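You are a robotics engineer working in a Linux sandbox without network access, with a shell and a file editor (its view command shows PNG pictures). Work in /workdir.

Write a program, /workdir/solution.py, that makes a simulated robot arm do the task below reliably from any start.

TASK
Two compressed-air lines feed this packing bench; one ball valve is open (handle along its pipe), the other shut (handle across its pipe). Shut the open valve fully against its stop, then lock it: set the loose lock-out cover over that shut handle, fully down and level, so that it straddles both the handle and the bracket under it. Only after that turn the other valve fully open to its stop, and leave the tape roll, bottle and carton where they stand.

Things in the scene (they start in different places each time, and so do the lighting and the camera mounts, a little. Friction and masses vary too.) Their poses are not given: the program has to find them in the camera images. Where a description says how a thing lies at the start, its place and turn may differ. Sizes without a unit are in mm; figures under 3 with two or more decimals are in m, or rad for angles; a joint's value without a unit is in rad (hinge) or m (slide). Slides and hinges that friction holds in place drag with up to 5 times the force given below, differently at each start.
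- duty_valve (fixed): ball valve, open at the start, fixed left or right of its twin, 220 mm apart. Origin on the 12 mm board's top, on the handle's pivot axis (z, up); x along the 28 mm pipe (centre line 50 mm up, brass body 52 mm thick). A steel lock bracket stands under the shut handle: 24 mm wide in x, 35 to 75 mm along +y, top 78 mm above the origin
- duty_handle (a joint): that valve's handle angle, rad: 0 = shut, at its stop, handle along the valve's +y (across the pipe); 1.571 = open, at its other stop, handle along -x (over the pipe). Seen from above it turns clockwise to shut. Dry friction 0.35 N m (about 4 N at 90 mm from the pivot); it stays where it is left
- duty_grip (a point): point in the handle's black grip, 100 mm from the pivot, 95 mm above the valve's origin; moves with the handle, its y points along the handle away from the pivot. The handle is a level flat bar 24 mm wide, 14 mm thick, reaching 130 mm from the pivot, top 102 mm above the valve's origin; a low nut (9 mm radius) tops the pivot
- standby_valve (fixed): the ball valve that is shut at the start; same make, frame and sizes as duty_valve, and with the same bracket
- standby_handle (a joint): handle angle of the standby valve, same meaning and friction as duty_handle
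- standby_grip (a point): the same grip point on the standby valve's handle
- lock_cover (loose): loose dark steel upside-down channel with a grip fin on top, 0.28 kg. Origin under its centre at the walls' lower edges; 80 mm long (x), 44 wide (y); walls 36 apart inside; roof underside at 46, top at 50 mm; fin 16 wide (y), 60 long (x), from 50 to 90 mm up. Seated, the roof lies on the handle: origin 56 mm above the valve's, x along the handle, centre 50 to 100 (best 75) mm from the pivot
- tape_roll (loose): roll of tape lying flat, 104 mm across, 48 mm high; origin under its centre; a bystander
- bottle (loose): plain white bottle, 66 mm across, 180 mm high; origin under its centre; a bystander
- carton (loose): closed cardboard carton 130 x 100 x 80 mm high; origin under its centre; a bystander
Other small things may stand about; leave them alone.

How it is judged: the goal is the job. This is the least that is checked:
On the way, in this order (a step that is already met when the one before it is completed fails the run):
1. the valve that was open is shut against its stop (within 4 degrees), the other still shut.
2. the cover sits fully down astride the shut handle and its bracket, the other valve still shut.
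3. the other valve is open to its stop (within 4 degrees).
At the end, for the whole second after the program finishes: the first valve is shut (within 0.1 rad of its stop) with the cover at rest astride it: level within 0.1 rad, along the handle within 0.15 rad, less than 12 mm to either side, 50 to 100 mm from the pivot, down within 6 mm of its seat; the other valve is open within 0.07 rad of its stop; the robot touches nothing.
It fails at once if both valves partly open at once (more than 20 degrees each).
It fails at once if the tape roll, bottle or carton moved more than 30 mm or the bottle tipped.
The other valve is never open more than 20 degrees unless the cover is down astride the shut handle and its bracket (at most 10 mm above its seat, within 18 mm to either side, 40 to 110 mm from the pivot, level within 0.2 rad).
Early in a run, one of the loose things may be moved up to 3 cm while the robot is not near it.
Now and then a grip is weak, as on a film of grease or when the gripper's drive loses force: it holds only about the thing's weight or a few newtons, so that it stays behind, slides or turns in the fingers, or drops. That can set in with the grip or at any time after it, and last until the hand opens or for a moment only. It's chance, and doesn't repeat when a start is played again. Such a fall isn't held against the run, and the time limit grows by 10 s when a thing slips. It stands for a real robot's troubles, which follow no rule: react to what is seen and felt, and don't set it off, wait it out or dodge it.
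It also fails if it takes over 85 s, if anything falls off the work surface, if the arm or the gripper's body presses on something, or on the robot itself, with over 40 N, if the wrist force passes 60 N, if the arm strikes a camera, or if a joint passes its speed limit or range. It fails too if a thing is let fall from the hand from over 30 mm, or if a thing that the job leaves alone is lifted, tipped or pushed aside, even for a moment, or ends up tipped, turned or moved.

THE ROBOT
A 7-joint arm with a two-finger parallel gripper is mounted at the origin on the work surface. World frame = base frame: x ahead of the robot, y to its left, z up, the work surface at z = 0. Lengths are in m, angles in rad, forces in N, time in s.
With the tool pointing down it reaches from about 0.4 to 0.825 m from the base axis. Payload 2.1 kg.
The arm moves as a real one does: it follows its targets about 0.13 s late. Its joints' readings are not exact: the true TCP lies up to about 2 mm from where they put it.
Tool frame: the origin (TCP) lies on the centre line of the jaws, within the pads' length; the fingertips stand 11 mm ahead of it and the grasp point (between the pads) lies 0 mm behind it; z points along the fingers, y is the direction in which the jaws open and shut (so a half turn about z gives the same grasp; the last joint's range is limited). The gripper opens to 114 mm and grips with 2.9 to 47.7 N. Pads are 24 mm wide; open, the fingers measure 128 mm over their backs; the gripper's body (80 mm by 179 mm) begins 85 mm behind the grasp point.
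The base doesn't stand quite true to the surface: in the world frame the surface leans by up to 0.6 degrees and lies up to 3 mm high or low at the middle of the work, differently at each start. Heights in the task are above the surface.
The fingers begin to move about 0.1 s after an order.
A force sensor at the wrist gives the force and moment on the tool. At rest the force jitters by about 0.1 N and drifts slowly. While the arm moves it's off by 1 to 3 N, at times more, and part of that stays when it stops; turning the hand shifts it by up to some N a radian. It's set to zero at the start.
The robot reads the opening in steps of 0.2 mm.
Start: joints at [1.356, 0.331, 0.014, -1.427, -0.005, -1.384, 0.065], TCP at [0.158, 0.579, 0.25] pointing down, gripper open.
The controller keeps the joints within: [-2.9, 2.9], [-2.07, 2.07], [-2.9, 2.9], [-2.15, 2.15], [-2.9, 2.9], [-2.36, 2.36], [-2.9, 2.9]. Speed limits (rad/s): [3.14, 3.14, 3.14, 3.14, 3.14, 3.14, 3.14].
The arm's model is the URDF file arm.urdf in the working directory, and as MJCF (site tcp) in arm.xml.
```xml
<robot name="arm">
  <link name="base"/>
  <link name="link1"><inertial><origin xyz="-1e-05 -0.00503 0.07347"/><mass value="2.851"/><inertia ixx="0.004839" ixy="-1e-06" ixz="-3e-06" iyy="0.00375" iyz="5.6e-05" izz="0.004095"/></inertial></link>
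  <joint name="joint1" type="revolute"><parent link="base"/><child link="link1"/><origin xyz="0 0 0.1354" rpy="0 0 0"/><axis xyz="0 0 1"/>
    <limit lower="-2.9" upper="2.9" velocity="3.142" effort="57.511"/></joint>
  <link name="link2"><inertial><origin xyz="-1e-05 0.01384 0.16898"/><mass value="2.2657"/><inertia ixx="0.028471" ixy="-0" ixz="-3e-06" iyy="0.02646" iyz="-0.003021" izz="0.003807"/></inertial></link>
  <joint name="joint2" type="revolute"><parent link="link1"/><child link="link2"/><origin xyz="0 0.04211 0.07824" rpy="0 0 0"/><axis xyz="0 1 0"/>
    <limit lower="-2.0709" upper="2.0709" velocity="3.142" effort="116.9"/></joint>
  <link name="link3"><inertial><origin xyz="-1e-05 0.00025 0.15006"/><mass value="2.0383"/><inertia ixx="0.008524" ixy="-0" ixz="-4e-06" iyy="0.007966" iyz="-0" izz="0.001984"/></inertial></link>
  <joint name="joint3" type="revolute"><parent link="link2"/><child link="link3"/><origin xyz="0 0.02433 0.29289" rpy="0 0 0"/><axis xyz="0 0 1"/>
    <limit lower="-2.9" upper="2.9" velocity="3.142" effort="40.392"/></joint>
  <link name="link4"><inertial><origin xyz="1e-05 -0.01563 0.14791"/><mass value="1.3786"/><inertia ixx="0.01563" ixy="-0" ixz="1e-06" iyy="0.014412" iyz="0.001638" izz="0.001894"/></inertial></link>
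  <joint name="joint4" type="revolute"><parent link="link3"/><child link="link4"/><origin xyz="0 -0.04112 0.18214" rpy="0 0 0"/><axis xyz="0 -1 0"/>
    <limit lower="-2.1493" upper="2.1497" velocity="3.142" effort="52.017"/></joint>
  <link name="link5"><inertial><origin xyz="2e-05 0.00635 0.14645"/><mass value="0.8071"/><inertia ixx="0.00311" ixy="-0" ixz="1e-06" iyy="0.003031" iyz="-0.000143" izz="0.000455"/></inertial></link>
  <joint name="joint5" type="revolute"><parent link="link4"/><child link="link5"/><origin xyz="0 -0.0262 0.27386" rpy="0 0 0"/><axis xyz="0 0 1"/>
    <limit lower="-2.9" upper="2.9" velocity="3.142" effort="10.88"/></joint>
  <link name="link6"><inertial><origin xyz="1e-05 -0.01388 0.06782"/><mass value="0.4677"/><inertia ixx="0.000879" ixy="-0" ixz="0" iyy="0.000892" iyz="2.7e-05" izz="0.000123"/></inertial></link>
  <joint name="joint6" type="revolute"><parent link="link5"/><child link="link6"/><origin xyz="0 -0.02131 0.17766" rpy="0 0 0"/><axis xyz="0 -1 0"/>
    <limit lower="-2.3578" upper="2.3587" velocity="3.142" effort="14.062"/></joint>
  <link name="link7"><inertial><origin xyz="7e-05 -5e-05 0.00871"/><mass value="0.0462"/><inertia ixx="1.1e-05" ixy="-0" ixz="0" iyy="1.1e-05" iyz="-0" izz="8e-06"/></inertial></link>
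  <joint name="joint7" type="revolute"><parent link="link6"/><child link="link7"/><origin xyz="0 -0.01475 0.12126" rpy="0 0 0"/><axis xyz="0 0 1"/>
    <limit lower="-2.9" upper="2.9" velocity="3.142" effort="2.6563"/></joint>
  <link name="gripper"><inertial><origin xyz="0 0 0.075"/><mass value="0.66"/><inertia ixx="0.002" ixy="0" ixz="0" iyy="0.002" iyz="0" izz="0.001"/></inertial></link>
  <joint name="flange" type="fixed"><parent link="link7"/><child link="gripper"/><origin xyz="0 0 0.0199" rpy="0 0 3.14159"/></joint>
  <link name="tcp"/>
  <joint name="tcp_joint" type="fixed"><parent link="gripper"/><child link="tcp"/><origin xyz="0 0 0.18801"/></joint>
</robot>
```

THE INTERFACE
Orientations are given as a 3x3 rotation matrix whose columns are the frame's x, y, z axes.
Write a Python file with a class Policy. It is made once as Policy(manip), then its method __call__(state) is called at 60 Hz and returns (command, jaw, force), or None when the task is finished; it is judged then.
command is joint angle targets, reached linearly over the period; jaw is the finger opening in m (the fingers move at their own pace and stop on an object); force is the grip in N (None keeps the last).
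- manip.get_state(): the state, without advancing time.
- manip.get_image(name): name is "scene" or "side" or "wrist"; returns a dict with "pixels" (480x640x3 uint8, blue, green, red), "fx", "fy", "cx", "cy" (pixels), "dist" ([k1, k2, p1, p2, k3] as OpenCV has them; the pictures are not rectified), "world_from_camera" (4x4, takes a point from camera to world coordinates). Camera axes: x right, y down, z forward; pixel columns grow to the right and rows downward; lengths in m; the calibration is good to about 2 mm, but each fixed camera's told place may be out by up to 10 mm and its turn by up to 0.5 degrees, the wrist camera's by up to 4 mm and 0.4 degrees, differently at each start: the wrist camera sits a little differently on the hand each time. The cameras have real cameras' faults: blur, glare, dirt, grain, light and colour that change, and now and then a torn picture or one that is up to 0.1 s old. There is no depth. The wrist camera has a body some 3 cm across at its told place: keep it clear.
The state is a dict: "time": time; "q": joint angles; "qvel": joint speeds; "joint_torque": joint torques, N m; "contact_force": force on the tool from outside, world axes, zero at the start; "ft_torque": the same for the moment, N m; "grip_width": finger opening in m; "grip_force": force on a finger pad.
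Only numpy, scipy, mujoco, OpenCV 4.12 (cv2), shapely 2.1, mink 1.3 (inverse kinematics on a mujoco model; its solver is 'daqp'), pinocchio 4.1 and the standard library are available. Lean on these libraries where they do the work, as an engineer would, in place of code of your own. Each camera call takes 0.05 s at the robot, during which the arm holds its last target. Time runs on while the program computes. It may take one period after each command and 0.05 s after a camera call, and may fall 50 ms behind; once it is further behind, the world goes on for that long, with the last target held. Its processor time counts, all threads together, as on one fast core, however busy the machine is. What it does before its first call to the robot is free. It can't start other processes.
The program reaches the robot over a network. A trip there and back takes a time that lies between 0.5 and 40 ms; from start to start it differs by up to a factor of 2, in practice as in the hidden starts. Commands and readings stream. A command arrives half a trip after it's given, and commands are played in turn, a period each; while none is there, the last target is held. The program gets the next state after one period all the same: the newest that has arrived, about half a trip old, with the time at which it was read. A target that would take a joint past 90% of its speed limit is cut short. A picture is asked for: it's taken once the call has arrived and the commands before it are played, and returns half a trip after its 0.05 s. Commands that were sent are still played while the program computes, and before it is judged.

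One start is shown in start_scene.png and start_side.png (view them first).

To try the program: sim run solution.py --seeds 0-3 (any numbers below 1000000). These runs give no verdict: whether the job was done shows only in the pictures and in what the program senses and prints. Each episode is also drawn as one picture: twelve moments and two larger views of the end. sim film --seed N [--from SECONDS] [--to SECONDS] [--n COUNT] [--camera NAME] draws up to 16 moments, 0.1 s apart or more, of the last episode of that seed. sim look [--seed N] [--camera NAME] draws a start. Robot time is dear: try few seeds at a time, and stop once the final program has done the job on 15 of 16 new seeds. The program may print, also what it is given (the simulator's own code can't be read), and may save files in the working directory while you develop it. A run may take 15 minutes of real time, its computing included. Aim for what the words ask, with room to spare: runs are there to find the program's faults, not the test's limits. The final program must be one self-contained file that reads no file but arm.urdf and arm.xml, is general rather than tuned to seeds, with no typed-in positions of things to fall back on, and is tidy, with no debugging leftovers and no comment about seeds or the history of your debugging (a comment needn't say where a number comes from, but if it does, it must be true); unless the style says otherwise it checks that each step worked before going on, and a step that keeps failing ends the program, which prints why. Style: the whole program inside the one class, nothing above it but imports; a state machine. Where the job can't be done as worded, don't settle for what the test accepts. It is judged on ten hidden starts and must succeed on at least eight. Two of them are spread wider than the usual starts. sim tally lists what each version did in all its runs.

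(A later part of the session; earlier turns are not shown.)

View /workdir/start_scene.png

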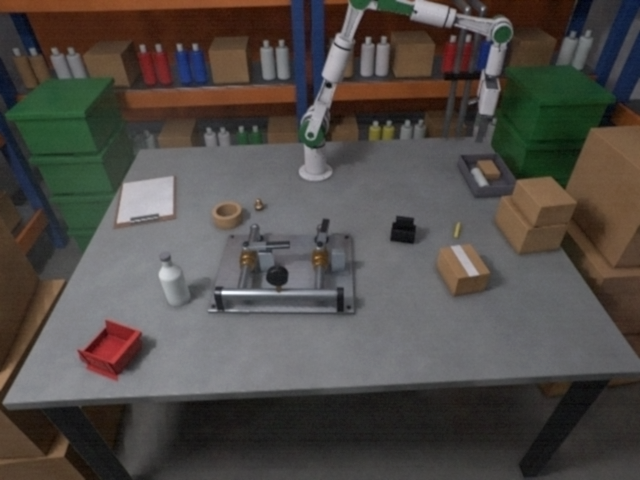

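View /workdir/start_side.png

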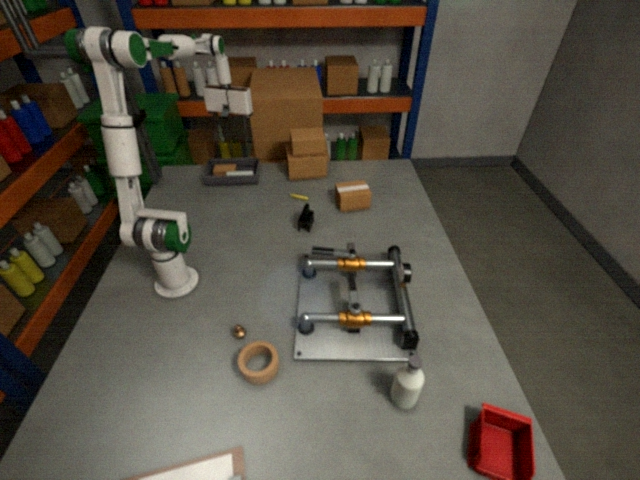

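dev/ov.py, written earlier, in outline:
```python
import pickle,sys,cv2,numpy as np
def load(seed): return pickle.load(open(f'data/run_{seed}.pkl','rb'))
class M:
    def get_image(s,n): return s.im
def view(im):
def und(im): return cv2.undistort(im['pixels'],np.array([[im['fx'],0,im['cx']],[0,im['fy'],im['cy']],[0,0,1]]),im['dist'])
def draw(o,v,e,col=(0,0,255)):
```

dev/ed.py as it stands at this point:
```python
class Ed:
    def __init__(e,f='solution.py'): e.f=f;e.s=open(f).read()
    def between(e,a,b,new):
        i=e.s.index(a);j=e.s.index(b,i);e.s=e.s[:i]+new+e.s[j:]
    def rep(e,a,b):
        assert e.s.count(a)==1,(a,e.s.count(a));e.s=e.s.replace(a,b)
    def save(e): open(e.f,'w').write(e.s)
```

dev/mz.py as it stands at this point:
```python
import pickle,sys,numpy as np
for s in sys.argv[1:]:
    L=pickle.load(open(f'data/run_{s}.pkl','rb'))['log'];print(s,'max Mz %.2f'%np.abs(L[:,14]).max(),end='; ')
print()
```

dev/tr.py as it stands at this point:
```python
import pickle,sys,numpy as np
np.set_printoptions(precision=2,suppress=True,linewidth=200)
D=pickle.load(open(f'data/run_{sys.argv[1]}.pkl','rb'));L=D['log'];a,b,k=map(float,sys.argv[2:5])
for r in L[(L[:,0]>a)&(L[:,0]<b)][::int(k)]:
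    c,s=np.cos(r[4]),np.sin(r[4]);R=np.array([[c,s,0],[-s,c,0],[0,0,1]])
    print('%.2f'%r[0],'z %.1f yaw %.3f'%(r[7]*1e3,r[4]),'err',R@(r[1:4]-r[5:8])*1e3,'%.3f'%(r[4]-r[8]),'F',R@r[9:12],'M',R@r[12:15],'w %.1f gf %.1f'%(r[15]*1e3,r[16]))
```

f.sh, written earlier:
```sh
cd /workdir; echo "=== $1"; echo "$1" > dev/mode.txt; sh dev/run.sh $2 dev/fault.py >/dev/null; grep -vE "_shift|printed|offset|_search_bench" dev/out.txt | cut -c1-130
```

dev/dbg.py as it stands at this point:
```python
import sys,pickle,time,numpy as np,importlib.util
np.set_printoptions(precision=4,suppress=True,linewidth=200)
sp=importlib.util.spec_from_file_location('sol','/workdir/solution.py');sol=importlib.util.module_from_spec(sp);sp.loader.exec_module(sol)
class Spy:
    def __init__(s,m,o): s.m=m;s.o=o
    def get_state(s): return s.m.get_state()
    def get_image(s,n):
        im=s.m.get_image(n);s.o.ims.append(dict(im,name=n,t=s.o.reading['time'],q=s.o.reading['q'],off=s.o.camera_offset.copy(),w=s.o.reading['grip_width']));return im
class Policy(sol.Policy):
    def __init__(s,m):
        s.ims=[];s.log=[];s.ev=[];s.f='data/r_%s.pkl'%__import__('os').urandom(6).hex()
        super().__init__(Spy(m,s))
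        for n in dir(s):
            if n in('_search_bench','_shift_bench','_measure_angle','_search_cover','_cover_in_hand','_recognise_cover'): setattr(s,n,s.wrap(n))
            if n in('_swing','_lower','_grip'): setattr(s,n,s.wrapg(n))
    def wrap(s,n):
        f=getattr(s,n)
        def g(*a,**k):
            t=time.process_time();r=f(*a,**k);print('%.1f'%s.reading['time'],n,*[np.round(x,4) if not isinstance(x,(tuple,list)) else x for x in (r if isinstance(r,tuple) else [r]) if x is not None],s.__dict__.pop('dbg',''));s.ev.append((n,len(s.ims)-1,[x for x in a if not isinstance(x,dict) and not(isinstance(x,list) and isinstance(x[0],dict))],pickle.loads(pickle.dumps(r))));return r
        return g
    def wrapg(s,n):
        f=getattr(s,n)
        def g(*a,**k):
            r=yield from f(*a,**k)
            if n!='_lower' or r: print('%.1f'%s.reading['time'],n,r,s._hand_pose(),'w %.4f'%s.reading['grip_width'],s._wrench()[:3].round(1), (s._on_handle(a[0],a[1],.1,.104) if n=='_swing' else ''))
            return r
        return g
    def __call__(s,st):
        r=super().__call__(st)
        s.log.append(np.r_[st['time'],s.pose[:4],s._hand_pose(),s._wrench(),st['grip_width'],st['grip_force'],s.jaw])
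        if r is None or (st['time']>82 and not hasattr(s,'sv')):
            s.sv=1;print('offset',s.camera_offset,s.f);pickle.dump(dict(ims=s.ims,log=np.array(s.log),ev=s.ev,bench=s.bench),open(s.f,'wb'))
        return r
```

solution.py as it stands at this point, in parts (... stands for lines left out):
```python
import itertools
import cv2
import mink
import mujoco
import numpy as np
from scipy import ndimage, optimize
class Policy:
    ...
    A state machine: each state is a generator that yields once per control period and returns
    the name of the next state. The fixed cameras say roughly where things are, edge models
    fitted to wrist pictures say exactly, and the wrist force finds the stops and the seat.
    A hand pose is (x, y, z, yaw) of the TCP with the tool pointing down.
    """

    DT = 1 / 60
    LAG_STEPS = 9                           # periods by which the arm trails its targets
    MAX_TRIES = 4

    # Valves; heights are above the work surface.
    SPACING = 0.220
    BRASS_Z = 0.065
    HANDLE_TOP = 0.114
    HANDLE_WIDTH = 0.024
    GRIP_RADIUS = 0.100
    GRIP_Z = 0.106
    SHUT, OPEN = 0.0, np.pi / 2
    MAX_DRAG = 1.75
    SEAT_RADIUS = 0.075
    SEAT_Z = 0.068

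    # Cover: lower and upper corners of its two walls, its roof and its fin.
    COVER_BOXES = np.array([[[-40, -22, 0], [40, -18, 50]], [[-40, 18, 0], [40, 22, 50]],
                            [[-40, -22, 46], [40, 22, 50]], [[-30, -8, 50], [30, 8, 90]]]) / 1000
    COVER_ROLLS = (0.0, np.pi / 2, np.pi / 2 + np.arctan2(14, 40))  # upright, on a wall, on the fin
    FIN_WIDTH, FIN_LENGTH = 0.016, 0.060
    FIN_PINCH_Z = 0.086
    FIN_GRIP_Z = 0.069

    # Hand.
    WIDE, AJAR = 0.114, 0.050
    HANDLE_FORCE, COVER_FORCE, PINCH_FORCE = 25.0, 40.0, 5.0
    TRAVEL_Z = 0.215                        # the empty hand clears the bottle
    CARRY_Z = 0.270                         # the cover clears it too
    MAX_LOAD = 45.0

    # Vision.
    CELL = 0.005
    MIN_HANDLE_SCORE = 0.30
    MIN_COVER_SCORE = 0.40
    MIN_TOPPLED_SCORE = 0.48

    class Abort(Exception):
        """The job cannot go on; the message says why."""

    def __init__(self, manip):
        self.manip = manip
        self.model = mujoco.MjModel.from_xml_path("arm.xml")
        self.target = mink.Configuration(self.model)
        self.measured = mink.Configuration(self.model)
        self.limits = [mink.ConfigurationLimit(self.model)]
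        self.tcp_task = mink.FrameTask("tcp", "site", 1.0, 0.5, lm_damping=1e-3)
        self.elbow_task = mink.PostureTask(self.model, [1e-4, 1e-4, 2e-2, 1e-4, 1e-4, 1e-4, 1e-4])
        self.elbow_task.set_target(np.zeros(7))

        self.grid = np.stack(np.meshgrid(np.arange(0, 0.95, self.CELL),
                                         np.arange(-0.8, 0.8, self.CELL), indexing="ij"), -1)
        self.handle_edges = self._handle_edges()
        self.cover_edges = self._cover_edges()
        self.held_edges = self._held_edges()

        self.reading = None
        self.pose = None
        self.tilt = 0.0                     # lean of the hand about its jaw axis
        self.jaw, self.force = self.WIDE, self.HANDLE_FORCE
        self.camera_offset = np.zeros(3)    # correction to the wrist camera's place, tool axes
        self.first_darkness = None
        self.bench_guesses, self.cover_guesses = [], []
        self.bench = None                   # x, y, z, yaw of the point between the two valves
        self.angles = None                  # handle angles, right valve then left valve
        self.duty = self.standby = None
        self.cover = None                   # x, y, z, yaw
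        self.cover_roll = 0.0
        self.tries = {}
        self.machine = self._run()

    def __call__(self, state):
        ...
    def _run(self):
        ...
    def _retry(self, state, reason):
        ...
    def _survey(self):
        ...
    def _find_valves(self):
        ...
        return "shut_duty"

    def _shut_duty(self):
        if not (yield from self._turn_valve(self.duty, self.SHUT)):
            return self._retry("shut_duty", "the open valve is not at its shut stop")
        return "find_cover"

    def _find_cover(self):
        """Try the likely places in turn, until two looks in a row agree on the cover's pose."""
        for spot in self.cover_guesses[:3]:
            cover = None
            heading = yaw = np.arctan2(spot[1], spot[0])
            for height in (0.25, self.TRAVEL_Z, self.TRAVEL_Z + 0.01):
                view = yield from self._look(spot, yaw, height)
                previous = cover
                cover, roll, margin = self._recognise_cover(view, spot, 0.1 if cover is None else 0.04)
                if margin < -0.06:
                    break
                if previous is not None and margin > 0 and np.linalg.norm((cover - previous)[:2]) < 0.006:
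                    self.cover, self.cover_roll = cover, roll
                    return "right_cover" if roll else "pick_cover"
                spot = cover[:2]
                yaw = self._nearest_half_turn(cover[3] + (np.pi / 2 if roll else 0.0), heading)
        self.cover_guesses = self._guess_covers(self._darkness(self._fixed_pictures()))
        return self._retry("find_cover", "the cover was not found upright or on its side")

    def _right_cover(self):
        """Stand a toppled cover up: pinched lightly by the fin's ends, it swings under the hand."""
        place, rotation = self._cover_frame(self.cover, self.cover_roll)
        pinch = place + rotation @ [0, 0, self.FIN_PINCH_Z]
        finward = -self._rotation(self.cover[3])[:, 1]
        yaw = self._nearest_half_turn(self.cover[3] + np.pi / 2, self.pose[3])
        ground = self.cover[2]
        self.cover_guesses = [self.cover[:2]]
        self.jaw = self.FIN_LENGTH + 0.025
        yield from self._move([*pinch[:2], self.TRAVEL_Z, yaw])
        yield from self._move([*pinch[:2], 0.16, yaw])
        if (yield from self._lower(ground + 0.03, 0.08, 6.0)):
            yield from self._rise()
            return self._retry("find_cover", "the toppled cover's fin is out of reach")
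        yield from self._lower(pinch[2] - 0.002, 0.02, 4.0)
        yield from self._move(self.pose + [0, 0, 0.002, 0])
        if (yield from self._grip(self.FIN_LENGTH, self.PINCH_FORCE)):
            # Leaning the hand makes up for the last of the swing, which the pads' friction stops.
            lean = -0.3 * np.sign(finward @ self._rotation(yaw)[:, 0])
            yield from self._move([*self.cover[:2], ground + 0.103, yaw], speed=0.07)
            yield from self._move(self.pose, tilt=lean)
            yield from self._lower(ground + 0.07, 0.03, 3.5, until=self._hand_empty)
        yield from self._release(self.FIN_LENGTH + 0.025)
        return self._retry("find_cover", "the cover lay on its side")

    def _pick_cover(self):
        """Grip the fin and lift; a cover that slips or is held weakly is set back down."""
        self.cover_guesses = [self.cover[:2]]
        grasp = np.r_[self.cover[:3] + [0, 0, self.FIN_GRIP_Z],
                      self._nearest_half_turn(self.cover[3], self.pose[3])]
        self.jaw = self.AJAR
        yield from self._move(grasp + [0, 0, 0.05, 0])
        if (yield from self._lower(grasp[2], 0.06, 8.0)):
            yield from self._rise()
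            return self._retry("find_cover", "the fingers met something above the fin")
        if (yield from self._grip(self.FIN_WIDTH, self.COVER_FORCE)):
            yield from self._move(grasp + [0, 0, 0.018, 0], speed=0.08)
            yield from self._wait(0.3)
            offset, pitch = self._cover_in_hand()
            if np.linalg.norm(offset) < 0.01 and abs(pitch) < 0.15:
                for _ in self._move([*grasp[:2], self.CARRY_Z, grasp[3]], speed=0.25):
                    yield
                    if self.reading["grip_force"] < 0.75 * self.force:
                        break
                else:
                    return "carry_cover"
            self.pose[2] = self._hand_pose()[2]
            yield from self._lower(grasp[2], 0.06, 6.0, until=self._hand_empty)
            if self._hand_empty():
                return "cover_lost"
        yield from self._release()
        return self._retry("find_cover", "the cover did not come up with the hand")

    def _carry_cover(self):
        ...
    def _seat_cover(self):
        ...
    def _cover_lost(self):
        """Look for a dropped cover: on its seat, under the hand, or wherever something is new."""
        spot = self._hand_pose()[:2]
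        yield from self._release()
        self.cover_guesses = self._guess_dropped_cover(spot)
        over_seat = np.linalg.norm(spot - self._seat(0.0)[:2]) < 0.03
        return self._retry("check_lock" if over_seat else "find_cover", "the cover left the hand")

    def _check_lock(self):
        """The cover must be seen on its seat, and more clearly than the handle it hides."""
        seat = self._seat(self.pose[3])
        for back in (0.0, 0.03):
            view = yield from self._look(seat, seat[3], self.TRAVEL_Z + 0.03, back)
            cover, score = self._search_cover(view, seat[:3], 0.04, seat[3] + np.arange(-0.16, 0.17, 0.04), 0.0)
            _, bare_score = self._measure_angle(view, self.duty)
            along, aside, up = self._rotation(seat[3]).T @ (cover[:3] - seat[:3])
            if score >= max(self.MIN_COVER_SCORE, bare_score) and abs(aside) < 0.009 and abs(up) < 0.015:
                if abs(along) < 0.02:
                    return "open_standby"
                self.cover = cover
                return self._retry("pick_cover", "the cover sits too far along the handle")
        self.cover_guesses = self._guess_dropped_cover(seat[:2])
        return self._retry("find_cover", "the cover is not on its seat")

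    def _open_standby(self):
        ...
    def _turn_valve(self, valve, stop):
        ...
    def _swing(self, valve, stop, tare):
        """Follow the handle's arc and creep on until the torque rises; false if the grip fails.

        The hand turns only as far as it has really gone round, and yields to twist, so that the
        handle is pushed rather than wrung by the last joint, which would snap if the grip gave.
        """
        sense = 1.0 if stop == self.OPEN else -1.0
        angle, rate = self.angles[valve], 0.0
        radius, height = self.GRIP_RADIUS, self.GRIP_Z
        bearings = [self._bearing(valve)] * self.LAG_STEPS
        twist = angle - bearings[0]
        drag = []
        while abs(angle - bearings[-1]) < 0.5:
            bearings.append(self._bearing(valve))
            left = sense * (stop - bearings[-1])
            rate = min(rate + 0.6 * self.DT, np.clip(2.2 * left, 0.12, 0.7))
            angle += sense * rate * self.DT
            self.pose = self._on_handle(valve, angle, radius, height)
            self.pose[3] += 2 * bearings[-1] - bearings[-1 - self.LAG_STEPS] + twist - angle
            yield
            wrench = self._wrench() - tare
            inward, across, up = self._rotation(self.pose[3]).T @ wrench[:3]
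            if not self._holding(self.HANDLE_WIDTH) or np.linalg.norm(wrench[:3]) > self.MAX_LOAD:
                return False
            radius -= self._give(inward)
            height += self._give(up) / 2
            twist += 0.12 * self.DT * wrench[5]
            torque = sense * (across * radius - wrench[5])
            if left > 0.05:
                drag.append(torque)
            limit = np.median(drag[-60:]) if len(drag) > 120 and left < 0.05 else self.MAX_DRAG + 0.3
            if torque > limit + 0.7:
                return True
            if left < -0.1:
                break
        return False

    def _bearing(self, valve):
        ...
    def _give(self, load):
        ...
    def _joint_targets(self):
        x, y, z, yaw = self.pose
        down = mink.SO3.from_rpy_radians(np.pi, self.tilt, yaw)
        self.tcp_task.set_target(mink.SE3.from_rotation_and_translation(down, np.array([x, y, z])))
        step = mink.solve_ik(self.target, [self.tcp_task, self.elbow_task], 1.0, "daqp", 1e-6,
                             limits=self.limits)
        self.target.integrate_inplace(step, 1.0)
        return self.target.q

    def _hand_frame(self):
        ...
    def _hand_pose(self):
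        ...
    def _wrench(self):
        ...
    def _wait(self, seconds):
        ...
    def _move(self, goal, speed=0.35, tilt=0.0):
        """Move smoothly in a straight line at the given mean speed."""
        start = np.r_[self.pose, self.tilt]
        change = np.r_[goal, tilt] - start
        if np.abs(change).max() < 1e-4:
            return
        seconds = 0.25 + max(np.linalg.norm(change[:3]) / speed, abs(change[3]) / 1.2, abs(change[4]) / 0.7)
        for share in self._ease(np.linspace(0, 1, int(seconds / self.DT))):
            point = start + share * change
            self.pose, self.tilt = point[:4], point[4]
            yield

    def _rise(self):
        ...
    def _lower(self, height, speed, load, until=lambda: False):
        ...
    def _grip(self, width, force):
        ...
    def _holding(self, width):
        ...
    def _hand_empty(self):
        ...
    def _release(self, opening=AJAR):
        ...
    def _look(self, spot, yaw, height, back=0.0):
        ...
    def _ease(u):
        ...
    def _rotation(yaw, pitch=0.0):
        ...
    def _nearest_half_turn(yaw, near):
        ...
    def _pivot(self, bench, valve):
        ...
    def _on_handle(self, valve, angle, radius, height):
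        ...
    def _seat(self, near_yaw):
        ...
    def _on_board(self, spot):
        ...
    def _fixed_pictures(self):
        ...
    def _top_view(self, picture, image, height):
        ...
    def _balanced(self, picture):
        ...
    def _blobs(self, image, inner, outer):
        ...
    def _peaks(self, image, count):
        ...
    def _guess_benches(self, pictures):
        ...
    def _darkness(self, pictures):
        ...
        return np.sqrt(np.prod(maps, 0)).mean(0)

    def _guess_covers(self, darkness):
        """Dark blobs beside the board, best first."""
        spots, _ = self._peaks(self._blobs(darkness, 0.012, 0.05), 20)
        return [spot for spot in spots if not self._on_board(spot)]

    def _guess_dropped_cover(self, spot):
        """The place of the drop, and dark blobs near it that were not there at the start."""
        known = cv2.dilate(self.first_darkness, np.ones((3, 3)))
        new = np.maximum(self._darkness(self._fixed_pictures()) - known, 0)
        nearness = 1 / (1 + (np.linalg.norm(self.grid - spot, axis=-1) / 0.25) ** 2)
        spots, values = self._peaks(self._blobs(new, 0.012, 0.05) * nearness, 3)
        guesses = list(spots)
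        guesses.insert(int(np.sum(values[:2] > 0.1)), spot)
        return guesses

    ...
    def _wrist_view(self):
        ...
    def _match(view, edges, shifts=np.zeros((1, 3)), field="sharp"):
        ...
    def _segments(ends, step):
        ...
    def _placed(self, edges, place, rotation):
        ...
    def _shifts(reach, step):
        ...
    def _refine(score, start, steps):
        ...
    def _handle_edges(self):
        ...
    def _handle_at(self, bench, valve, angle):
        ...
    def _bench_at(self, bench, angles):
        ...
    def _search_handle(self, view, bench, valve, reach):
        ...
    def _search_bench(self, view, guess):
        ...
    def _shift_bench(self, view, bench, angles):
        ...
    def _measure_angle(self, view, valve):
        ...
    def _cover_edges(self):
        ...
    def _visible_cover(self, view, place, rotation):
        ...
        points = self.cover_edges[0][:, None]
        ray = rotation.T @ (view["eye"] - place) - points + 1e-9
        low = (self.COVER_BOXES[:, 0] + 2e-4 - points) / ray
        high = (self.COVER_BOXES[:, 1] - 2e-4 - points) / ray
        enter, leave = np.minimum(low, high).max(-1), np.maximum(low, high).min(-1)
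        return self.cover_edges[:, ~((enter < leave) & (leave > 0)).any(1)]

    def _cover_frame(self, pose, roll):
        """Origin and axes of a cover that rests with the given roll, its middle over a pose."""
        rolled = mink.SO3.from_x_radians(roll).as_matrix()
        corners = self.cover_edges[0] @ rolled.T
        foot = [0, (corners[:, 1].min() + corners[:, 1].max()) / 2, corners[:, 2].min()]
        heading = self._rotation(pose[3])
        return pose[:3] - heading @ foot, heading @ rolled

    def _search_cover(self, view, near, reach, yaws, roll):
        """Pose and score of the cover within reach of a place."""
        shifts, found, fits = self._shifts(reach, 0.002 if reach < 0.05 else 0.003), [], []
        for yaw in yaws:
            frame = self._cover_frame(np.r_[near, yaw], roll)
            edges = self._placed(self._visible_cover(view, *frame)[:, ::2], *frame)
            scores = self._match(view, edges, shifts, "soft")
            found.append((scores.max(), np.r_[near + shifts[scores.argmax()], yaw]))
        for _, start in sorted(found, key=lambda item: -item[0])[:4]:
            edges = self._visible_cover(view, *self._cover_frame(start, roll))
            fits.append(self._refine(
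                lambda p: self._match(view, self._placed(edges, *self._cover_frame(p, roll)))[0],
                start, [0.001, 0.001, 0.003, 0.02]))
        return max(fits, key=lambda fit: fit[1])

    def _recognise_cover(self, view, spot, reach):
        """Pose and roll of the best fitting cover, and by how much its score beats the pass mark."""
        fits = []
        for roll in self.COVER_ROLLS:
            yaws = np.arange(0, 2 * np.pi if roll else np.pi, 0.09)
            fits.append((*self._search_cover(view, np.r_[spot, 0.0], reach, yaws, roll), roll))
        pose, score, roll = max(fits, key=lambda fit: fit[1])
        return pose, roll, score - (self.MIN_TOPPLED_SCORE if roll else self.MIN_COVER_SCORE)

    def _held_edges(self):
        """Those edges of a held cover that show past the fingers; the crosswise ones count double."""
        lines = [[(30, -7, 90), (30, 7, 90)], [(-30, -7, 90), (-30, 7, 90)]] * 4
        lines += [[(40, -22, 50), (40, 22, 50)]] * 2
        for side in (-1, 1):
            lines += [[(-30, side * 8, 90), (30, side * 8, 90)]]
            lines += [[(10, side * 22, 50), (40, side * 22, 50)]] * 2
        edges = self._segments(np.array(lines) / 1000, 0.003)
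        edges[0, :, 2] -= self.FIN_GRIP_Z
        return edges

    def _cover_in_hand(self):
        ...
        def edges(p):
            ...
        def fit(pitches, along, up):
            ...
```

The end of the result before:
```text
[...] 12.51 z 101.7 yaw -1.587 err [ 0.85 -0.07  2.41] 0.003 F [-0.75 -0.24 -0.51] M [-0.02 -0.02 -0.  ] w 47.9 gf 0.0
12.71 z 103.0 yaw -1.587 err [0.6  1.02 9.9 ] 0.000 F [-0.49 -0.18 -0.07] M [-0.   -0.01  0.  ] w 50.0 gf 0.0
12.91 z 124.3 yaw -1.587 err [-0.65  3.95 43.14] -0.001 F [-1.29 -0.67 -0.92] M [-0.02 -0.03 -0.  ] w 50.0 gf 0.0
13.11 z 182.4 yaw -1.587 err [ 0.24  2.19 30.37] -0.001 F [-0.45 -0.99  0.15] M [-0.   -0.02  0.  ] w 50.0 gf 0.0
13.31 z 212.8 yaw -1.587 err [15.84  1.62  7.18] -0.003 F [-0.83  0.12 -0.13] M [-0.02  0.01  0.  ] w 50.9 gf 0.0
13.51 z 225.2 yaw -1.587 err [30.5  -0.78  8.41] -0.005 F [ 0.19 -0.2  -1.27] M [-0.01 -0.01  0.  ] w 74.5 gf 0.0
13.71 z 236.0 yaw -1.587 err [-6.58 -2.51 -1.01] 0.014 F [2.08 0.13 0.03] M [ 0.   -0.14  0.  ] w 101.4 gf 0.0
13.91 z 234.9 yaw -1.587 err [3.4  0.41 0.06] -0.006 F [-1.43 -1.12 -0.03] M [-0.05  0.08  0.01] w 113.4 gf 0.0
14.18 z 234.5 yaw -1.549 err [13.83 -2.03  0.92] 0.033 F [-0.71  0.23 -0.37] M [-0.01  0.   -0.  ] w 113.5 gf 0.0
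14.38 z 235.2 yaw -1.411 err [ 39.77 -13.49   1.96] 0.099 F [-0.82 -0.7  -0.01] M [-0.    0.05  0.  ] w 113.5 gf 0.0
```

```bash
cd /workdir; T0=24 T1=35 python3 dev/ov.py 40; python3 - <<'E'
import sys;sys.path.insert(0,'dev')
from ov import *
D=load(40);a=cv2.imread('m.png');b=np.hstack([i['pixels'] for i in D['ims'] if i['name']!='wrist'][1:4])
cv2.imwrite('m.png',np.vstack([a[:,:1920],b]))
E
```

View /workdir/m.png

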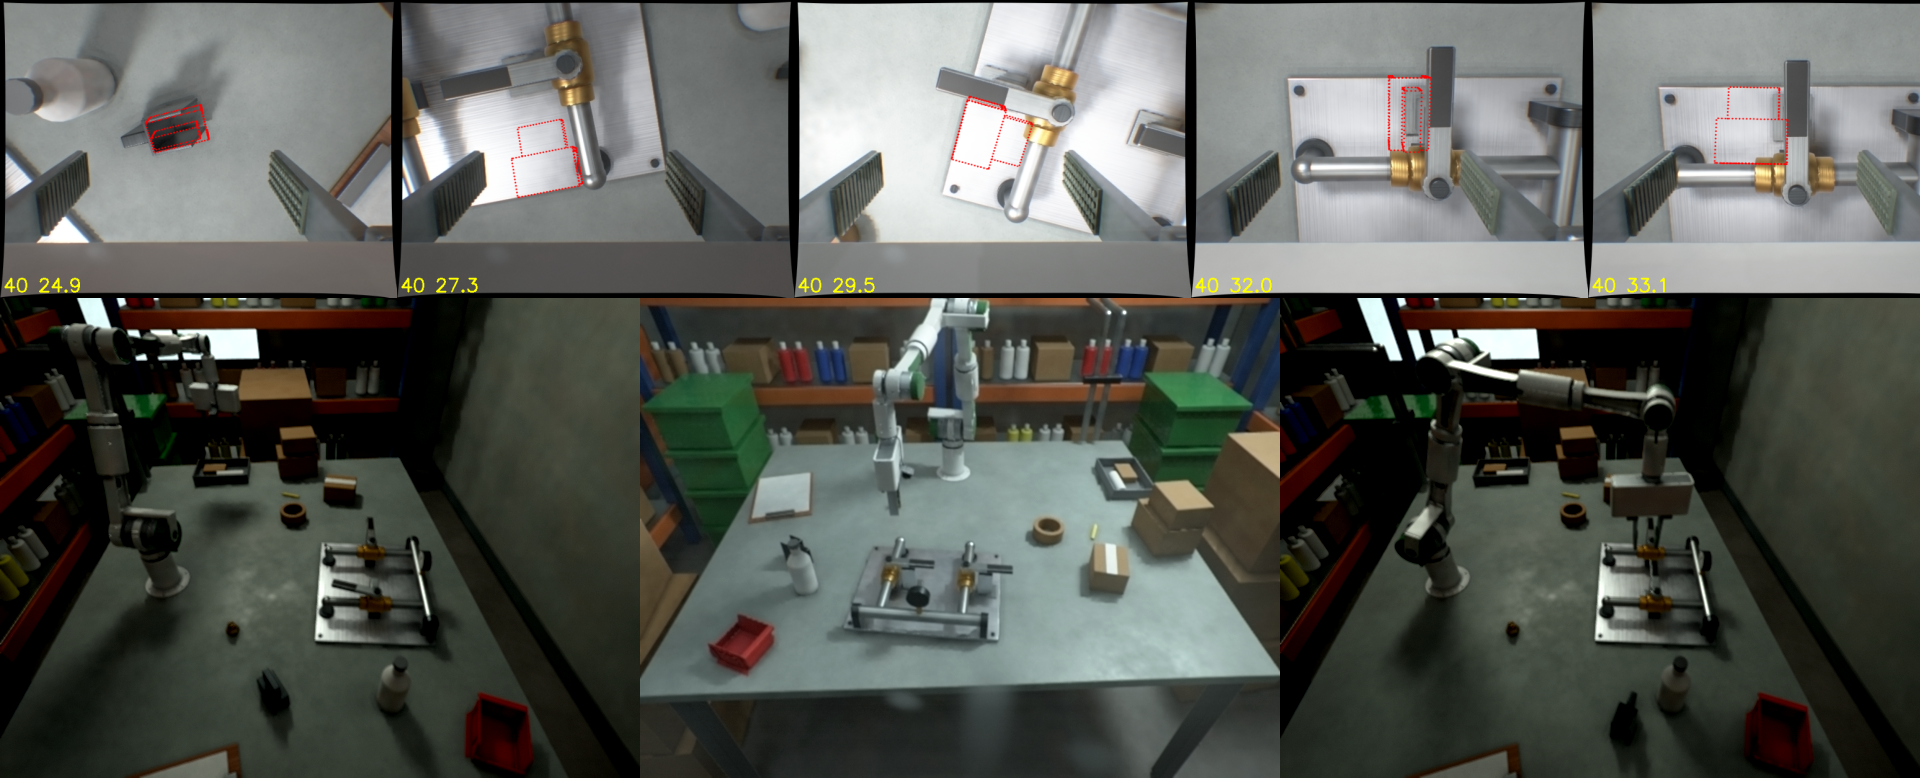

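```bash
cd /workdir; python3 - <<'E'
import sys,re;sys.path.insert(0,'dev')
from ed import Ed
e=Ed()
e.between("    COVER_ROLLS","    FIN_GRIP_Z",'''    FIN_WIDTH = 0.016
''')
e.rep("    FIN_GRIP_Z = 0.069\n",'''    FIN_GRIP_Z = 0.069
    # The ways it comes to rest, as a turn about z and then a roll about x. Toppled, it leans on
    # its fin; there it is pinched at the given point and width to stand it up.
    RESTS = {"upright": (0.0, 0.0),
             "side": (0.0, np.pi / 2 + np.arctan2(14, 40)),
             "end": (np.pi / 2, np.pi / 2 + np.arctan2(10, 40))}
    PINCHES = {"side": ((0.0, 0.0, 0.086), 0.060), "end": ((0.029, 0.0, 0.087), 0.016)}
''')
e.between("    def _find_cover(","    def _pick_cover(",'''    def _find_cover(self):
        """Try the likely places in turn, until two looks in a row agree on the cover's pose."""
        for rank, spot in enumerate(self.cover_guesses[:3]):
            cover = None
            heading = yaw = np.arctan2(spot[1], spot[0])
            for height in (0.25, self.TRAVEL_Z, self.TRAVEL_Z + 0.01):
                view = yield from self._look(spot, yaw, height)
                previous = cover
                cover, rest, score = self._recognise_cover(view, spot, 0.1 if cover is None else 0.04)
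                expected = rank == 0 and rest == "upright"
                margin = score - (self.MIN_COVER_SCORE if expected else self.SURE_COVER_SCORE)
                if margin < -0.08:
                    break
                if previous is not None and margin > 0 and np.linalg.norm((cover - previous)[:2]) < 0.006:
                    self.cover, self.rest = cover, rest
                    return "pick_cover" if rest == "upright" else "right_cover"
                spot = cover[:2]
                yaw = self._nearest_half_turn(cover[3] + (0.0 if rest == "upright" else np.pi / 2), heading)
        if self.drop_spot is None:
            self.cover_guesses = self._guess_covers(self._darkness(self._fixed_pictures()))
        else:
            self.cover_guesses = self._guess_dropped_cover()
        return self._retry("find_cover", "the cover was not found")

    def _right_cover(self):
        """Stand a toppled cover up: pinched lightly by the fin's tip, it swings under the hand."""
        point, width = self.PINCHES[self.rest]
        place, rotation = self._cover_frame(self.cover, self.rest)
        pinch, ground = place + rotation @ point, self.cover[2]
        yaw = self._nearest_half_turn(self.cover[3] + np.pi / 2, self.pose[3])
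        self.cover_guesses = [self.cover[:2]]
        self.jaw = width + 0.025
        yield from self._move([*pinch[:2], self.TRAVEL_Z, yaw])
        yield from self._move([*pinch[:2], 0.16, yaw])
        if (yield from self._lower(pinch[2] + 0.02, 0.08, 6.0)):
            yield from self._rise()
            return self._retry("find_cover", "the toppled cover's fin is out of reach")
        if (yield from self._lower(pinch[2], 0.02, 4.0)):
            yield from self._move(self.pose + [0, 0, 0.002, 0])
        if (yield from self._grip(width, self.PINCH_FORCE)):
            # Leaning the hand adds the last of the swing, which the pads' friction stops.
            lean = 0.3 * np.sign(np.sin(yaw - self.cover[3]))
            hang = ground + np.hypot(point[0] + 0.04, point[2]) + 0.008
            yield from self._move([*self.cover[:2], hang, yaw], speed=0.07)
            yield from self._move(self.pose, tilt=lean)
            yield from self._lower(ground + 0.07, 0.03, 3.5, until=self._hand_empty)
        yield from self._release(width + 0.025)
        return self._retry("find_cover", "the cover had toppled")

''')
e.rep('''        spot = self._hand_pose()[:2]
        yield from self._release()
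        self.cover_guesses = self._guess_dropped_cover(spot)
        over_seat = np.linalg.norm(spot - ''','''        self.drop_spot = self._hand_pose()[:2]
        yield from self._release()
        self.cover_guesses = self._guess_dropped_cover()
        over_seat = np.linalg.norm(self.drop_spot - ''')
e.rep("        self.cover_guesses = self._guess_dropped_cover(seat[:2])","        self.drop_spot = seat[:2]\n        self.cover_guesses = self._guess_dropped_cover()")
e.rep("def _guess_dropped_cover(self, spot)","def _guess_dropped_cover(self)")
e.rep("self.grid - spot, axis","self.grid - self.drop_spot, axis")
e.rep("> 0.1)), spot)","> 0.1)), self.drop_spot)")
e.rep("        self.cover_roll = 0.0\n",'        self.rest = "upright"\n        self.drop_spot = None\n')
e.rep("MIN_TOPPLED_SCORE = 0.48","SURE_COVER_SCORE = 0.50")
e.rep("0.17, 0.04), 0.0)",'0.17, 0.04), "upright")')
e.between("    def _cover_frame(","        corners = self.cover_edges",'''    def _cover_frame(self, pose, rest):
        """Origin and axes of a cover that rests in the given way, with its middle over a pose."""
        turn, roll = self.RESTS[rest]
        rolled = mink.SO3.from_x_radians(roll).as_matrix() @ self._rotation(turn)
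''')
e.between("    def _recognise_cover(","    def _held_edges(",'''    def _recognise_cover(self, view, spot, reach):
        """Pose, way of resting and score of the cover that fits best near a spot."""
        fits = []
        for rest in self.RESTS:
            yaws = np.arange(0, np.pi if rest == "upright" else 2 * np.pi, 0.09)
            pose, score = self._search_cover(view, np.r_[spot, 0.0], reach, yaws, rest)
            fits.append((pose, rest, score if abs(pose[2]) < 0.025 else 0.0))
        return max(fits, key=lambda fit: fit[2])

''')
i=e.s.index("    def _search_cover(");j=e.s.index("    def _recognise_cover(")
e.s=e.s[:i]+e.s[i:j].replace("roll","rest")+e.s[j:]
# IK
e.rep("self.limits = [mink.ConfigurationLimit(self.model)]",'''self.limits = [mink.ConfigurationLimit(self.model),
                       mink.VelocityLimit(self.model, {f"joint{i}": 2.2 for i in range(1, 8)})]''')
e.rep('''1.0, 0.5, lm_damping=1e-3)''','''1.0, 0.15, lm_damping=1e-3)''')
e.rep("[1e-4, 1e-4, 2e-2, 1e-4, 1e-4, 1e-4, 1e-4]","[0, 0, 0.2, 0, 0, 0, 0]")
e.rep('''self.elbow_task], 1.0, "daqp"''','''self.elbow_task], self.DT, "daqp"''')
e.rep("integrate_inplace(step, 1.0)","integrate_inplace(step, self.DT)")
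e.rep("step = mink.solve_ik","rates = mink.solve_ik");e.rep("inplace(step,","inplace(rates,")
e.rep('''        seconds = 0.25 + max(np.linalg.norm(change[:3]) / speed, abs(change[3]) / 1.2, abs(change[4]) / 0.7)
''','''        distance = np.linalg.norm(change[:3])
        seconds = 0.25 + max(distance / speed, 1.5 * np.sqrt(distance),
                             abs(change[3]) / 1.2, abs(change[4]) / 0.7)
''')
e.rep('''            self.pose[3] += 2 * bearings[-1] - bearings[-1 - self.LAG_STEPS] + twist - angle
''','''            self.pose[3] += bearing + sense * rate * self.LAG + twist - angle
''')
e.rep('''        bearings = [self._bearing(valve)] * self.LAG_STEPS
        twist = angle - bearings[0]
''','''        bearing = self._bearing(valve)
        twist = angle - bearing
''')
e.rep("            bearings.append(self._bearing(valve))","            bearing = self._bearing(valve)")
e.s=e.s.replace("bearings[-1]","bearing")
e.rep("    LAG_STEPS = 9                           # periods by which the arm trails its targets","    LAG = 0.13                              # time by which the arm trails its targets")
e.rep("rate + 0.6 * self.DT, np.clip(2.2 * left, 0.12, 0.7)","rate + 0.5 * self.DT, np.clip(1.8 * left, 0.12, 0.65)")
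e.rep("twist += 0.12","twist += 0.15")
e.save()
E
cat > dev/t40.py <<'E'
import sys;sys.path.insert(0,'dev')
from ov import *
D=load(40);im=[i for i in D['ims'] if i['name']=='wrist' and i['t']>24][0];v=view(im);print(P._recognise_cover(v,[.51,-.48],.1))
E
python3 dev/t40.py
sed -i "s/np.round(x,4) if not isinstance(x,(tuple,list))/np.round(x,4) if not isinstance(x,(tuple,list,str))/" dev/dbg.py;  sed -i 's/_search_cover"/_search_cover|_in_hand|_grip True"/' dev/f.sh
sh dev/f.sh "drop 0.6" 37;  sh dev/f.sh "drop 0.9" 40-43; python3 dev/mz.py 37 40 41 42 43; python3 dev/tr.py 37 8 13.5 12
```

```text
(array([ 0.52930428, -0.48754656, -0.0057693 ,  2.64505207]), 'end', np.float64(0.524358332157135))
=== drop 0.6
seed 37: ran (70.03 s, 4.79 s of it while the program computed)
  peaks (forces smoothed over 0.04 s; joint_speed as a share of its limit): {'wrist_N': 19.64, 'joint_speed': 0.55}
    12.6 _swing True [ 0.6104  0.0882  0.1028 -1.5014] w 0.0242 [-16.6  -2.    6.2] [ 0.6095  0.0884  0.1023 -1.5073]
    15.4 _measure_angle -0.0015 0.5839 
    17.9 _recognise_cover [ 0.3509  0.3416 -0.01    1.144 ] upright 0.5831 
    19.8 _recognise_cover [ 0.3505  0.3412 -0.0097  1.1499] upright 0.6178 
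    26.0 s: the cover left the hand; going to find_cover
    27.7 _recognise_cover [ 0.3098  0.1918 -0.0026  2.038 ] side 0.6391 
    29.6 _recognise_cover [ 0.3091  0.1929 -0.0054  2.0447] side 0.7272 
    34.2 _lower True [0.3484 0.2133 0.0085 0.4739] w 0.0851 [-0.5  0.7  6.3] 
    38.1 _lower True [0.3266 0.2054 0.0908 0.4808] w 0.0600 [-0.2  0.9  1.3] 
    40.0 s: the cover had toppled; going to find_cover
    40.9 _recognise_cover [ 0.3221  0.2036 -0.0057  2.1105] upright 0.5602 
    43.7 _recognise_cover [ 0.3221  0.2017 -0.008   2.1273] upright 0.6269 
    54.2 _lower True [0.6114 0.0635 0.1315 1.6353] w 0.0159 [-1.1 -0.   2.3] 
    56.5 _measure_angle 0.0126 0.3726 
    65.9 _swing True [ 0.5301 -0.2375  0.1053  0.0807] w 0.0242 [-3.5 14.9  6.4] [ 0.53   -0.2373  0.1023  0.0635]
    68.7 _measure_angle 1.5744 0.5808 
    Done: first valve shut and locked, second valve open.
seed 37 drawn, picture: /workdir/pics/film_64_37.png
1 run
=== drop 0.9
seed 40: ran (67.39 s, 4.84 s of it while the program computed)
  peaks (forces smoothed over 0.04 s; joint_speed as a share of its limit): {'wrist_N': 14.54, 'joint_speed': 0.55}
    11.8 _swing True [ 0.6614 -0.1007  0.102  -1.6935] w 0.0239 [-8.6 -0.7 -2.7] [ 0.6616 -0.1009  0.1012 -1.6925]
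    14.5 _measure_angle -0.0015 0.5904 
    16.3 _recognise_cover [ 0.3562 -0.3988 -0.0015  2.0836] upright 0.5169 
    18.1 _recognise_cover [ 0.3563 -0.4003  0.0021  2.0989] upright 0.5557 
    24.6 s: the cover left the hand; going to find_cover
    26.4 _recognise_cover [ 0.5298 -0.503  -0.0057  2.5339] end 0.5037 
    29.0 _recognise_cover [ 0.53   -0.5044 -0.0025  2.5435] end 0.6684 
    36.1 _lower True [ 0.5308 -0.506   0.1097 -2.169 ] w 0.0159 [ 0.2 -0.2  1.7] 
    38.0 s: the cover had toppled; going to find_cover
    39.7 _recognise_cover [ 0.4996 -0.5515 -0.0015  0.9664] upright 0.5678 
    42.6 _recognise_cover [ 0.4992 -0.5517 -0.0026  0.9645] upright 0.5634 
    53.6 _lower True [ 0.6589 -0.1255  0.1313 -1.6913] w 0.0158 [-1.2 -0.2  2.8] 
    56.0 _measure_angle -0.0001 0.4385 
    63.3 _swing True [ 0.5794  0.0327  0.1045 -0.1158] w 0.0240 [ 1.2 12.7  5.5] [ 0.5769  0.0304  0.1012 -0.1217]
    66.0 _measure_angle 1.5745 0.5676 
    Done: first valve shut and locked, second valve open.
seed 41: stopped at 85.00 s: out of time (85.0 s, 10.13 s of it while the program computed)
  peaks (forces smoothed over 0.04 s; joint_speed as a share of its limit): {'wrist_N': 16.85, 'joint_speed': 0.61}
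    11.9 _swing True [ 0.5846 -0.0496  0.1078 -1.4706] w 0.0240 [-12.2  -0.1   3.1] [ 0.5846 -0.0506  0.107  -1.4638]
    14.7 _measure_angle 0.0013 0.5787 
    16.1 _recognise_cover [ 0.3878 -0.3045  0.0049  2.7934] upright 0.5788 
    18.0 _recognise_cover [ 0.3876 -0.3052  0.0056  2.7924] upright 0.6265 
    24.4 s: the cover left the hand; going to check_lock
    25.3 _measure_angle -0.0047 0.6002 
    26.2 _measure_angle 0.0118 0.569 
    26.2 s: the cover is not on its seat; going to find_cover
    28.2 _recognise_cover [ 0.5909 -0.0593  0.0044  1.6729] side 0.4364 
    30.1 _recognise_cover [ 0.5916 -0.0703 -0.0055  4.8186] side 0.3713 
    31.9 _recognise_cover [ 0.3239  0.0204 -0.0037  1.4661] side 0.5846 
    33.8 _recognise_cover [ 0.3245  0.0235 -0.0038  1.4672] side 0.5417 
    38.3 _lower True [ 0.3752  0.0197  0.0136 -0.1046] w 0.0851 [ 0.  -0.   4.3] 
    42.1 _lower True [ 0.3524  0.0264  0.0972 -0.1064] w 0.0600 [-0.2 -0.8  4.2] 
    44.0 s: the cover had toppled; going to find_cover
    44.9 _recognise_cover [0.3112 0.0287 0.0012 1.4435] upright 0.6307 
    47.5 _recognise_cover [0.3117 0.0284 0.0017 1.4523] upright 0.5785 
    53.0 s: the cover did not come up with the hand; going to find_cover
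    54.8 _recognise_cover [0.3145 0.0284 0.0016 1.4507] upright 0.6448 
    57.4 _recognise_cover [0.3149 0.0287 0.0041 1.4587] upright 0.5677 
    62.8 s: the cover did not come up with the hand; going to find_cover
    64.6 _recognise_cover [0.3218 0.0283 0.0026 1.4516] upright 0.6122 
    67.3 _recognise_cover [0.322  0.0283 0.0038 1.4539] upright 0.5769 
    72.8 s: the cover did not come up with the hand; going to find_cover
    74.5 _recognise_cover [0.3274 0.028  0.0025 1.4475] upright 0.6449 
    77.2 _recognise_cover [0.3275 0.0281 0.0031 1.4488] upright 0.5866 
seed 42: ran (56.19 s, 3.63 s of it while the program computed)
  peaks (forces smoothed over 0.04 s; joint_speed as a share of its limit): {'wrist_N': 19.66, 'joint_speed': 0.54}
    12.5 _swing True [ 0.644   0.1681  0.1085 -1.5018] w 0.0242 [-13.8  -5.    4.7] [ 0.644   0.168   0.1065 -1.5054]
    15.2 _measure_angle 0.0106 0.5668 
    17.8 _recognise_cover [0.3387 0.3198 0.0044 2.0086] upright 0.6014 
    20.4 _recognise_cover [0.3371 0.3198 0.0026 2.0084] upright 0.5684 
    26.9 s: the cover left the hand; going to find_cover
    28.7 _recognise_cover [0.5828 0.2205 0.0034 1.8864] upright 0.5992 
    31.5 _recognise_cover [0.5821 0.221  0.0023 1.8836] upright 0.5219 
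    41.0 _lower True [0.6456 0.143  0.1389 1.6363] w 0.0158 [-0.9  0.3  2.5] 
    43.3 _measure_angle -0.0167 0.3678 
    52.1 _swing True [ 0.5647 -0.1559  0.108   0.0812] w 0.0240 [-1.4 11.   4.1] [ 0.5651 -0.1579  0.1065  0.0654]
    54.8 _measure_angle 1.57 0.6125 
    Done: first valve shut and locked, second valve open.
seed 43: ran (68.37 s, 4.81 s of it while the program computed)
  peaks (forces smoothed over 0.04 s; joint_speed as a share of its limit): {'wrist_N': 20.22, 'joint_speed': 0.61}
    12.4 _swing True [ 0.5396  0.1326  0.1059 -1.4599] w 0.0242 [-17.4  -3.3   7.2] [ 0.5401  0.1319  0.1047 -1.4718]
    15.2 _measure_angle 0.0011 0.6049 
    17.2 _recognise_cover [ 0.3444 -0.3585  0.0058  0.3418] upright 0.498 
    19.7 _recognise_cover [ 0.3437 -0.3578  0.0001  0.3334] upright 0.6089 
    26.1 s: the cover left the hand; going to find_cover
    28.0 _recognise_cover [ 0.4739 -0.0493  0.0125  3.0639] side 0.6937 
    30.9 _recognise_cover [ 0.4738 -0.0478  0.0095  3.0626] side 0.7093 
    35.2 _lower True [ 0.4772 -0.0076  0.0246 -1.6496] w 0.0849 [-0.6 -2.7  8. ] 
    38.8 _lower True [ 0.4761 -0.0484  0.1066 -1.6507] w 0.0598 [-0.3 -1.7  5.2] 
    40.6 s: the cover had toppled; going to find_cover
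    42.5 _recognise_cover [ 0.4771 -0.0397  0.0115 -0.0946] upright 0.6728 
    44.3 _recognise_cover [ 0.4773 -0.0389  0.0132  3.044 ] upright 0.6477 
    54.3 _lower True [ 0.5429  0.1071  0.138  -1.4714] w 0.0158 [-1.2 -0.2  3.6] 
    56.6 _measure_angle 0.007 0.5006 
    64.2 _swing True [ 0.4745 -0.1949  0.1065  0.1177] w 0.0242 [-3.5 17.1  7.1] [ 0.4722 -0.1964  0.1047  0.099 ]
    67.0 _measure_angle 1.5772 0.5706 
    Done: first valve shut and locked, second valve open.
seed 40 drawn, picture: /workdir/pics/film_68_40.png
seed 41 drawn, picture: /workdir/pics/film_68_41.png
seed 42 drawn, picture: /workdir/pics/film_68_42.png
seed 43 drawn, picture: /workdir/pics/film_68_43.png
4 run
37 max Mz 0.75; 40 max Mz 0.50; 41 max Mz 0.77; 42 max Mz 0.73; 43 max Mz 0.80; 
8.02 z 104.4 yaw -0.126 err [-0.04 -0.06 -0.11] -0.000 F [ 0.69  0.45 -0.08] M [-0.   -0.01  0.01] w 50.0 gf 0.0
8.22 z 104.4 yaw -0.126 err [-0.11 -0.08 -0.08] -0.000 F [ 0.41  0.52 -0.14] M [-0.01 -0.01  0.01] w 36.4 gf 0.0
8.42 z 104.3 yaw -0.126 err [-0.2  -4.19  0.  ] 0.001 F [-1.16  4.29  1.5 ] M [ 0.82  0.13 -0.2 ] w 24.5 gf 24.6
8.62 z 104.3 yaw -0.145 err [-0.14 -3.11 -0.  ] -0.017 F [-0.69  4.7   1.64] M [ 0.74  0.15 -0.11] w 24.3 gf 24.5
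8.82 z 104.3 yaw -0.157 err [-0.05  0.    0.03] -0.020 F [-0.68  5.65  2.58] M [1.01 0.21 0.14] w 24.2 gf 24.4
9.02 z 104.3 yaw -0.167 err [0.31 5.03 0.21] -0.014 F [0.08 1.77 5.16] M [0.45 0.1  0.23] w 24.0 gf 24.7
9.22 z 104.3 yaw -0.171 err [ 0.66 12.05  0.43] -0.007 F [-0.04 -0.77  3.05] M [ 0.09 -0.04  0.44] w 23.9 gf 25.0
9.42 z 104.2 yaw -0.190 err [ 1.7  19.02  0.5 ] -0.006 F [-0.07 -8.28  2.44] M [-1.24 -0.17  0.2 ] w 23.9 gf 25.0
9.62 z 104.1 yaw -0.260 err [ 2.5  24.27  0.72] -0.020 F [ -1.44 -11.46   3.92] M [-1.76  0.19 -0.08] w 23.9 gf 25.0
9.82 z 103.9 yaw -0.359 err [ 2.83 28.26  1.19] -0.034 F [ -4.29 -13.35   5.82] M [-2.16  0.66 -0.23] w 23.9 gf 25.0
10.02 z 103.8 yaw -0.480 err [ 2.47 30.23  1.83] -0.045 F [ -6.05 -14.23   8.69] M [-2.47  1.05 -0.37] w 24.0 gf 25.0
10.22 z 103.6 yaw -0.622 err [ 1.37 30.5   2.57] -0.059 F [ -6.78 -13.61   8.54] M [-2.58  1.21 -0.39] w 24.0 gf 25.0
10.42 z 103.5 yaw -0.778 err [-0.16 29.26  3.21] -0.071 F [ -6.99 -13.68   7.11] M [-2.38  1.17 -0.33] w 24.0 gf 25.0
10.62 z 103.4 yaw -0.943 err [-1.52 26.75  3.66] -0.081 F [ -3.84 -12.23   4.87] M [-2.23  0.7  -0.25] w 24.0 gf 25.0
10.82 z 103.3 yaw -1.108 err [-2.32 23.7   3.85] -0.085 F [-1.98 -9.89  1.38] M [-1.87  0.26 -0.03] w 24.0 gf 25.0
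11.02 z 103.2 yaw -1.247 err [-2.43 21.56  3.94] -0.076 F [-0.96 -9.72  1.09] M [-1.65  0.17  0.04] w 24.0 gf 25.0
11.22 z 103.1 yaw -1.345 err [-2.36 17.72  4.05] -0.048 F [-0.6  -9.52  1.9 ] M [-1.55  0.05  0.01] w 24.0 gf 25.0
11.42 z 103.1 yaw -1.409 err [-2.44 14.59  4.1 ] -0.029 F [ 1.21 -9.95  1.68] M [-1.44 -0.05  0.04] w 24.0 gf 25.0
11.62 z 103.1 yaw -1.449 err [-2.53 12.25  4.11] -0.016 F [ 1.5  -8.91  0.74] M [-1.26 -0.16  0.13] w 24.0 gf 25.0
11.82 z 103.1 yaw -1.477 err [-2.56 11.32  4.12] -0.010 F [ 2.14 -7.07  0.36] M [-1.13 -0.22  0.24] w 24.0 gf 25.0
12.02 z 103.1 yaw -1.495 err [-2.47 11.24  4.13] -0.004 F [ 2.18 -7.2   0.42] M [-1.13 -0.24  0.22] w 24.0 gf 25.0
12.22 z 103.0 yaw -1.495 err [-2.2  12.88  4.2 ] 0.007 F [  1.56 -10.14   2.04] M [-1.65 -0.31  0.36] w 24.0 gf 25.0
12.42 z 102.9 yaw -1.487 err [-1.74 15.31  4.42] 0.016 F [  1.03 -13.85   4.64] M [-2.36 -0.26  0.16] w 24.0 gf 25.0
12.62 z 102.8 yaw -1.486 err [-1.3  17.52  4.77] 0.015 F [  0.58 -16.68   6.2 ] M [-3.04 -0.19  0.01] w 24.2 gf 25.0
12.82 z 102.8 yaw -1.493 err [-0.8   9.8   2.72] 0.008 F [  0.71 -17.73   6.93] M [-3.27 -0.2   0.01] w 24.2 gf 25.0
13.02 z 102.7 yaw -1.501 err [0.01 0.35 0.15] 0.002 F [ 0.67 -6.19  7.92] M [-1.68 -0.09  0.19] w 24.0 gf 25.0
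13.22 z 102.6 yaw -1.501 err [0.07 0.11 0.26] 0.002 F [ 1.   -0.3   6.28] M [-0.61 -0.06  0.23] w 23.9 gf 25.0
13.42 z 101.1 yaw -1.501 err [ 2.66 -0.95  1.7 ] 0.012 F [ 0.11  1.18 -0.25] M [ 0.01 -0.02 -0.  ] w 31.2 gf 0.0
```

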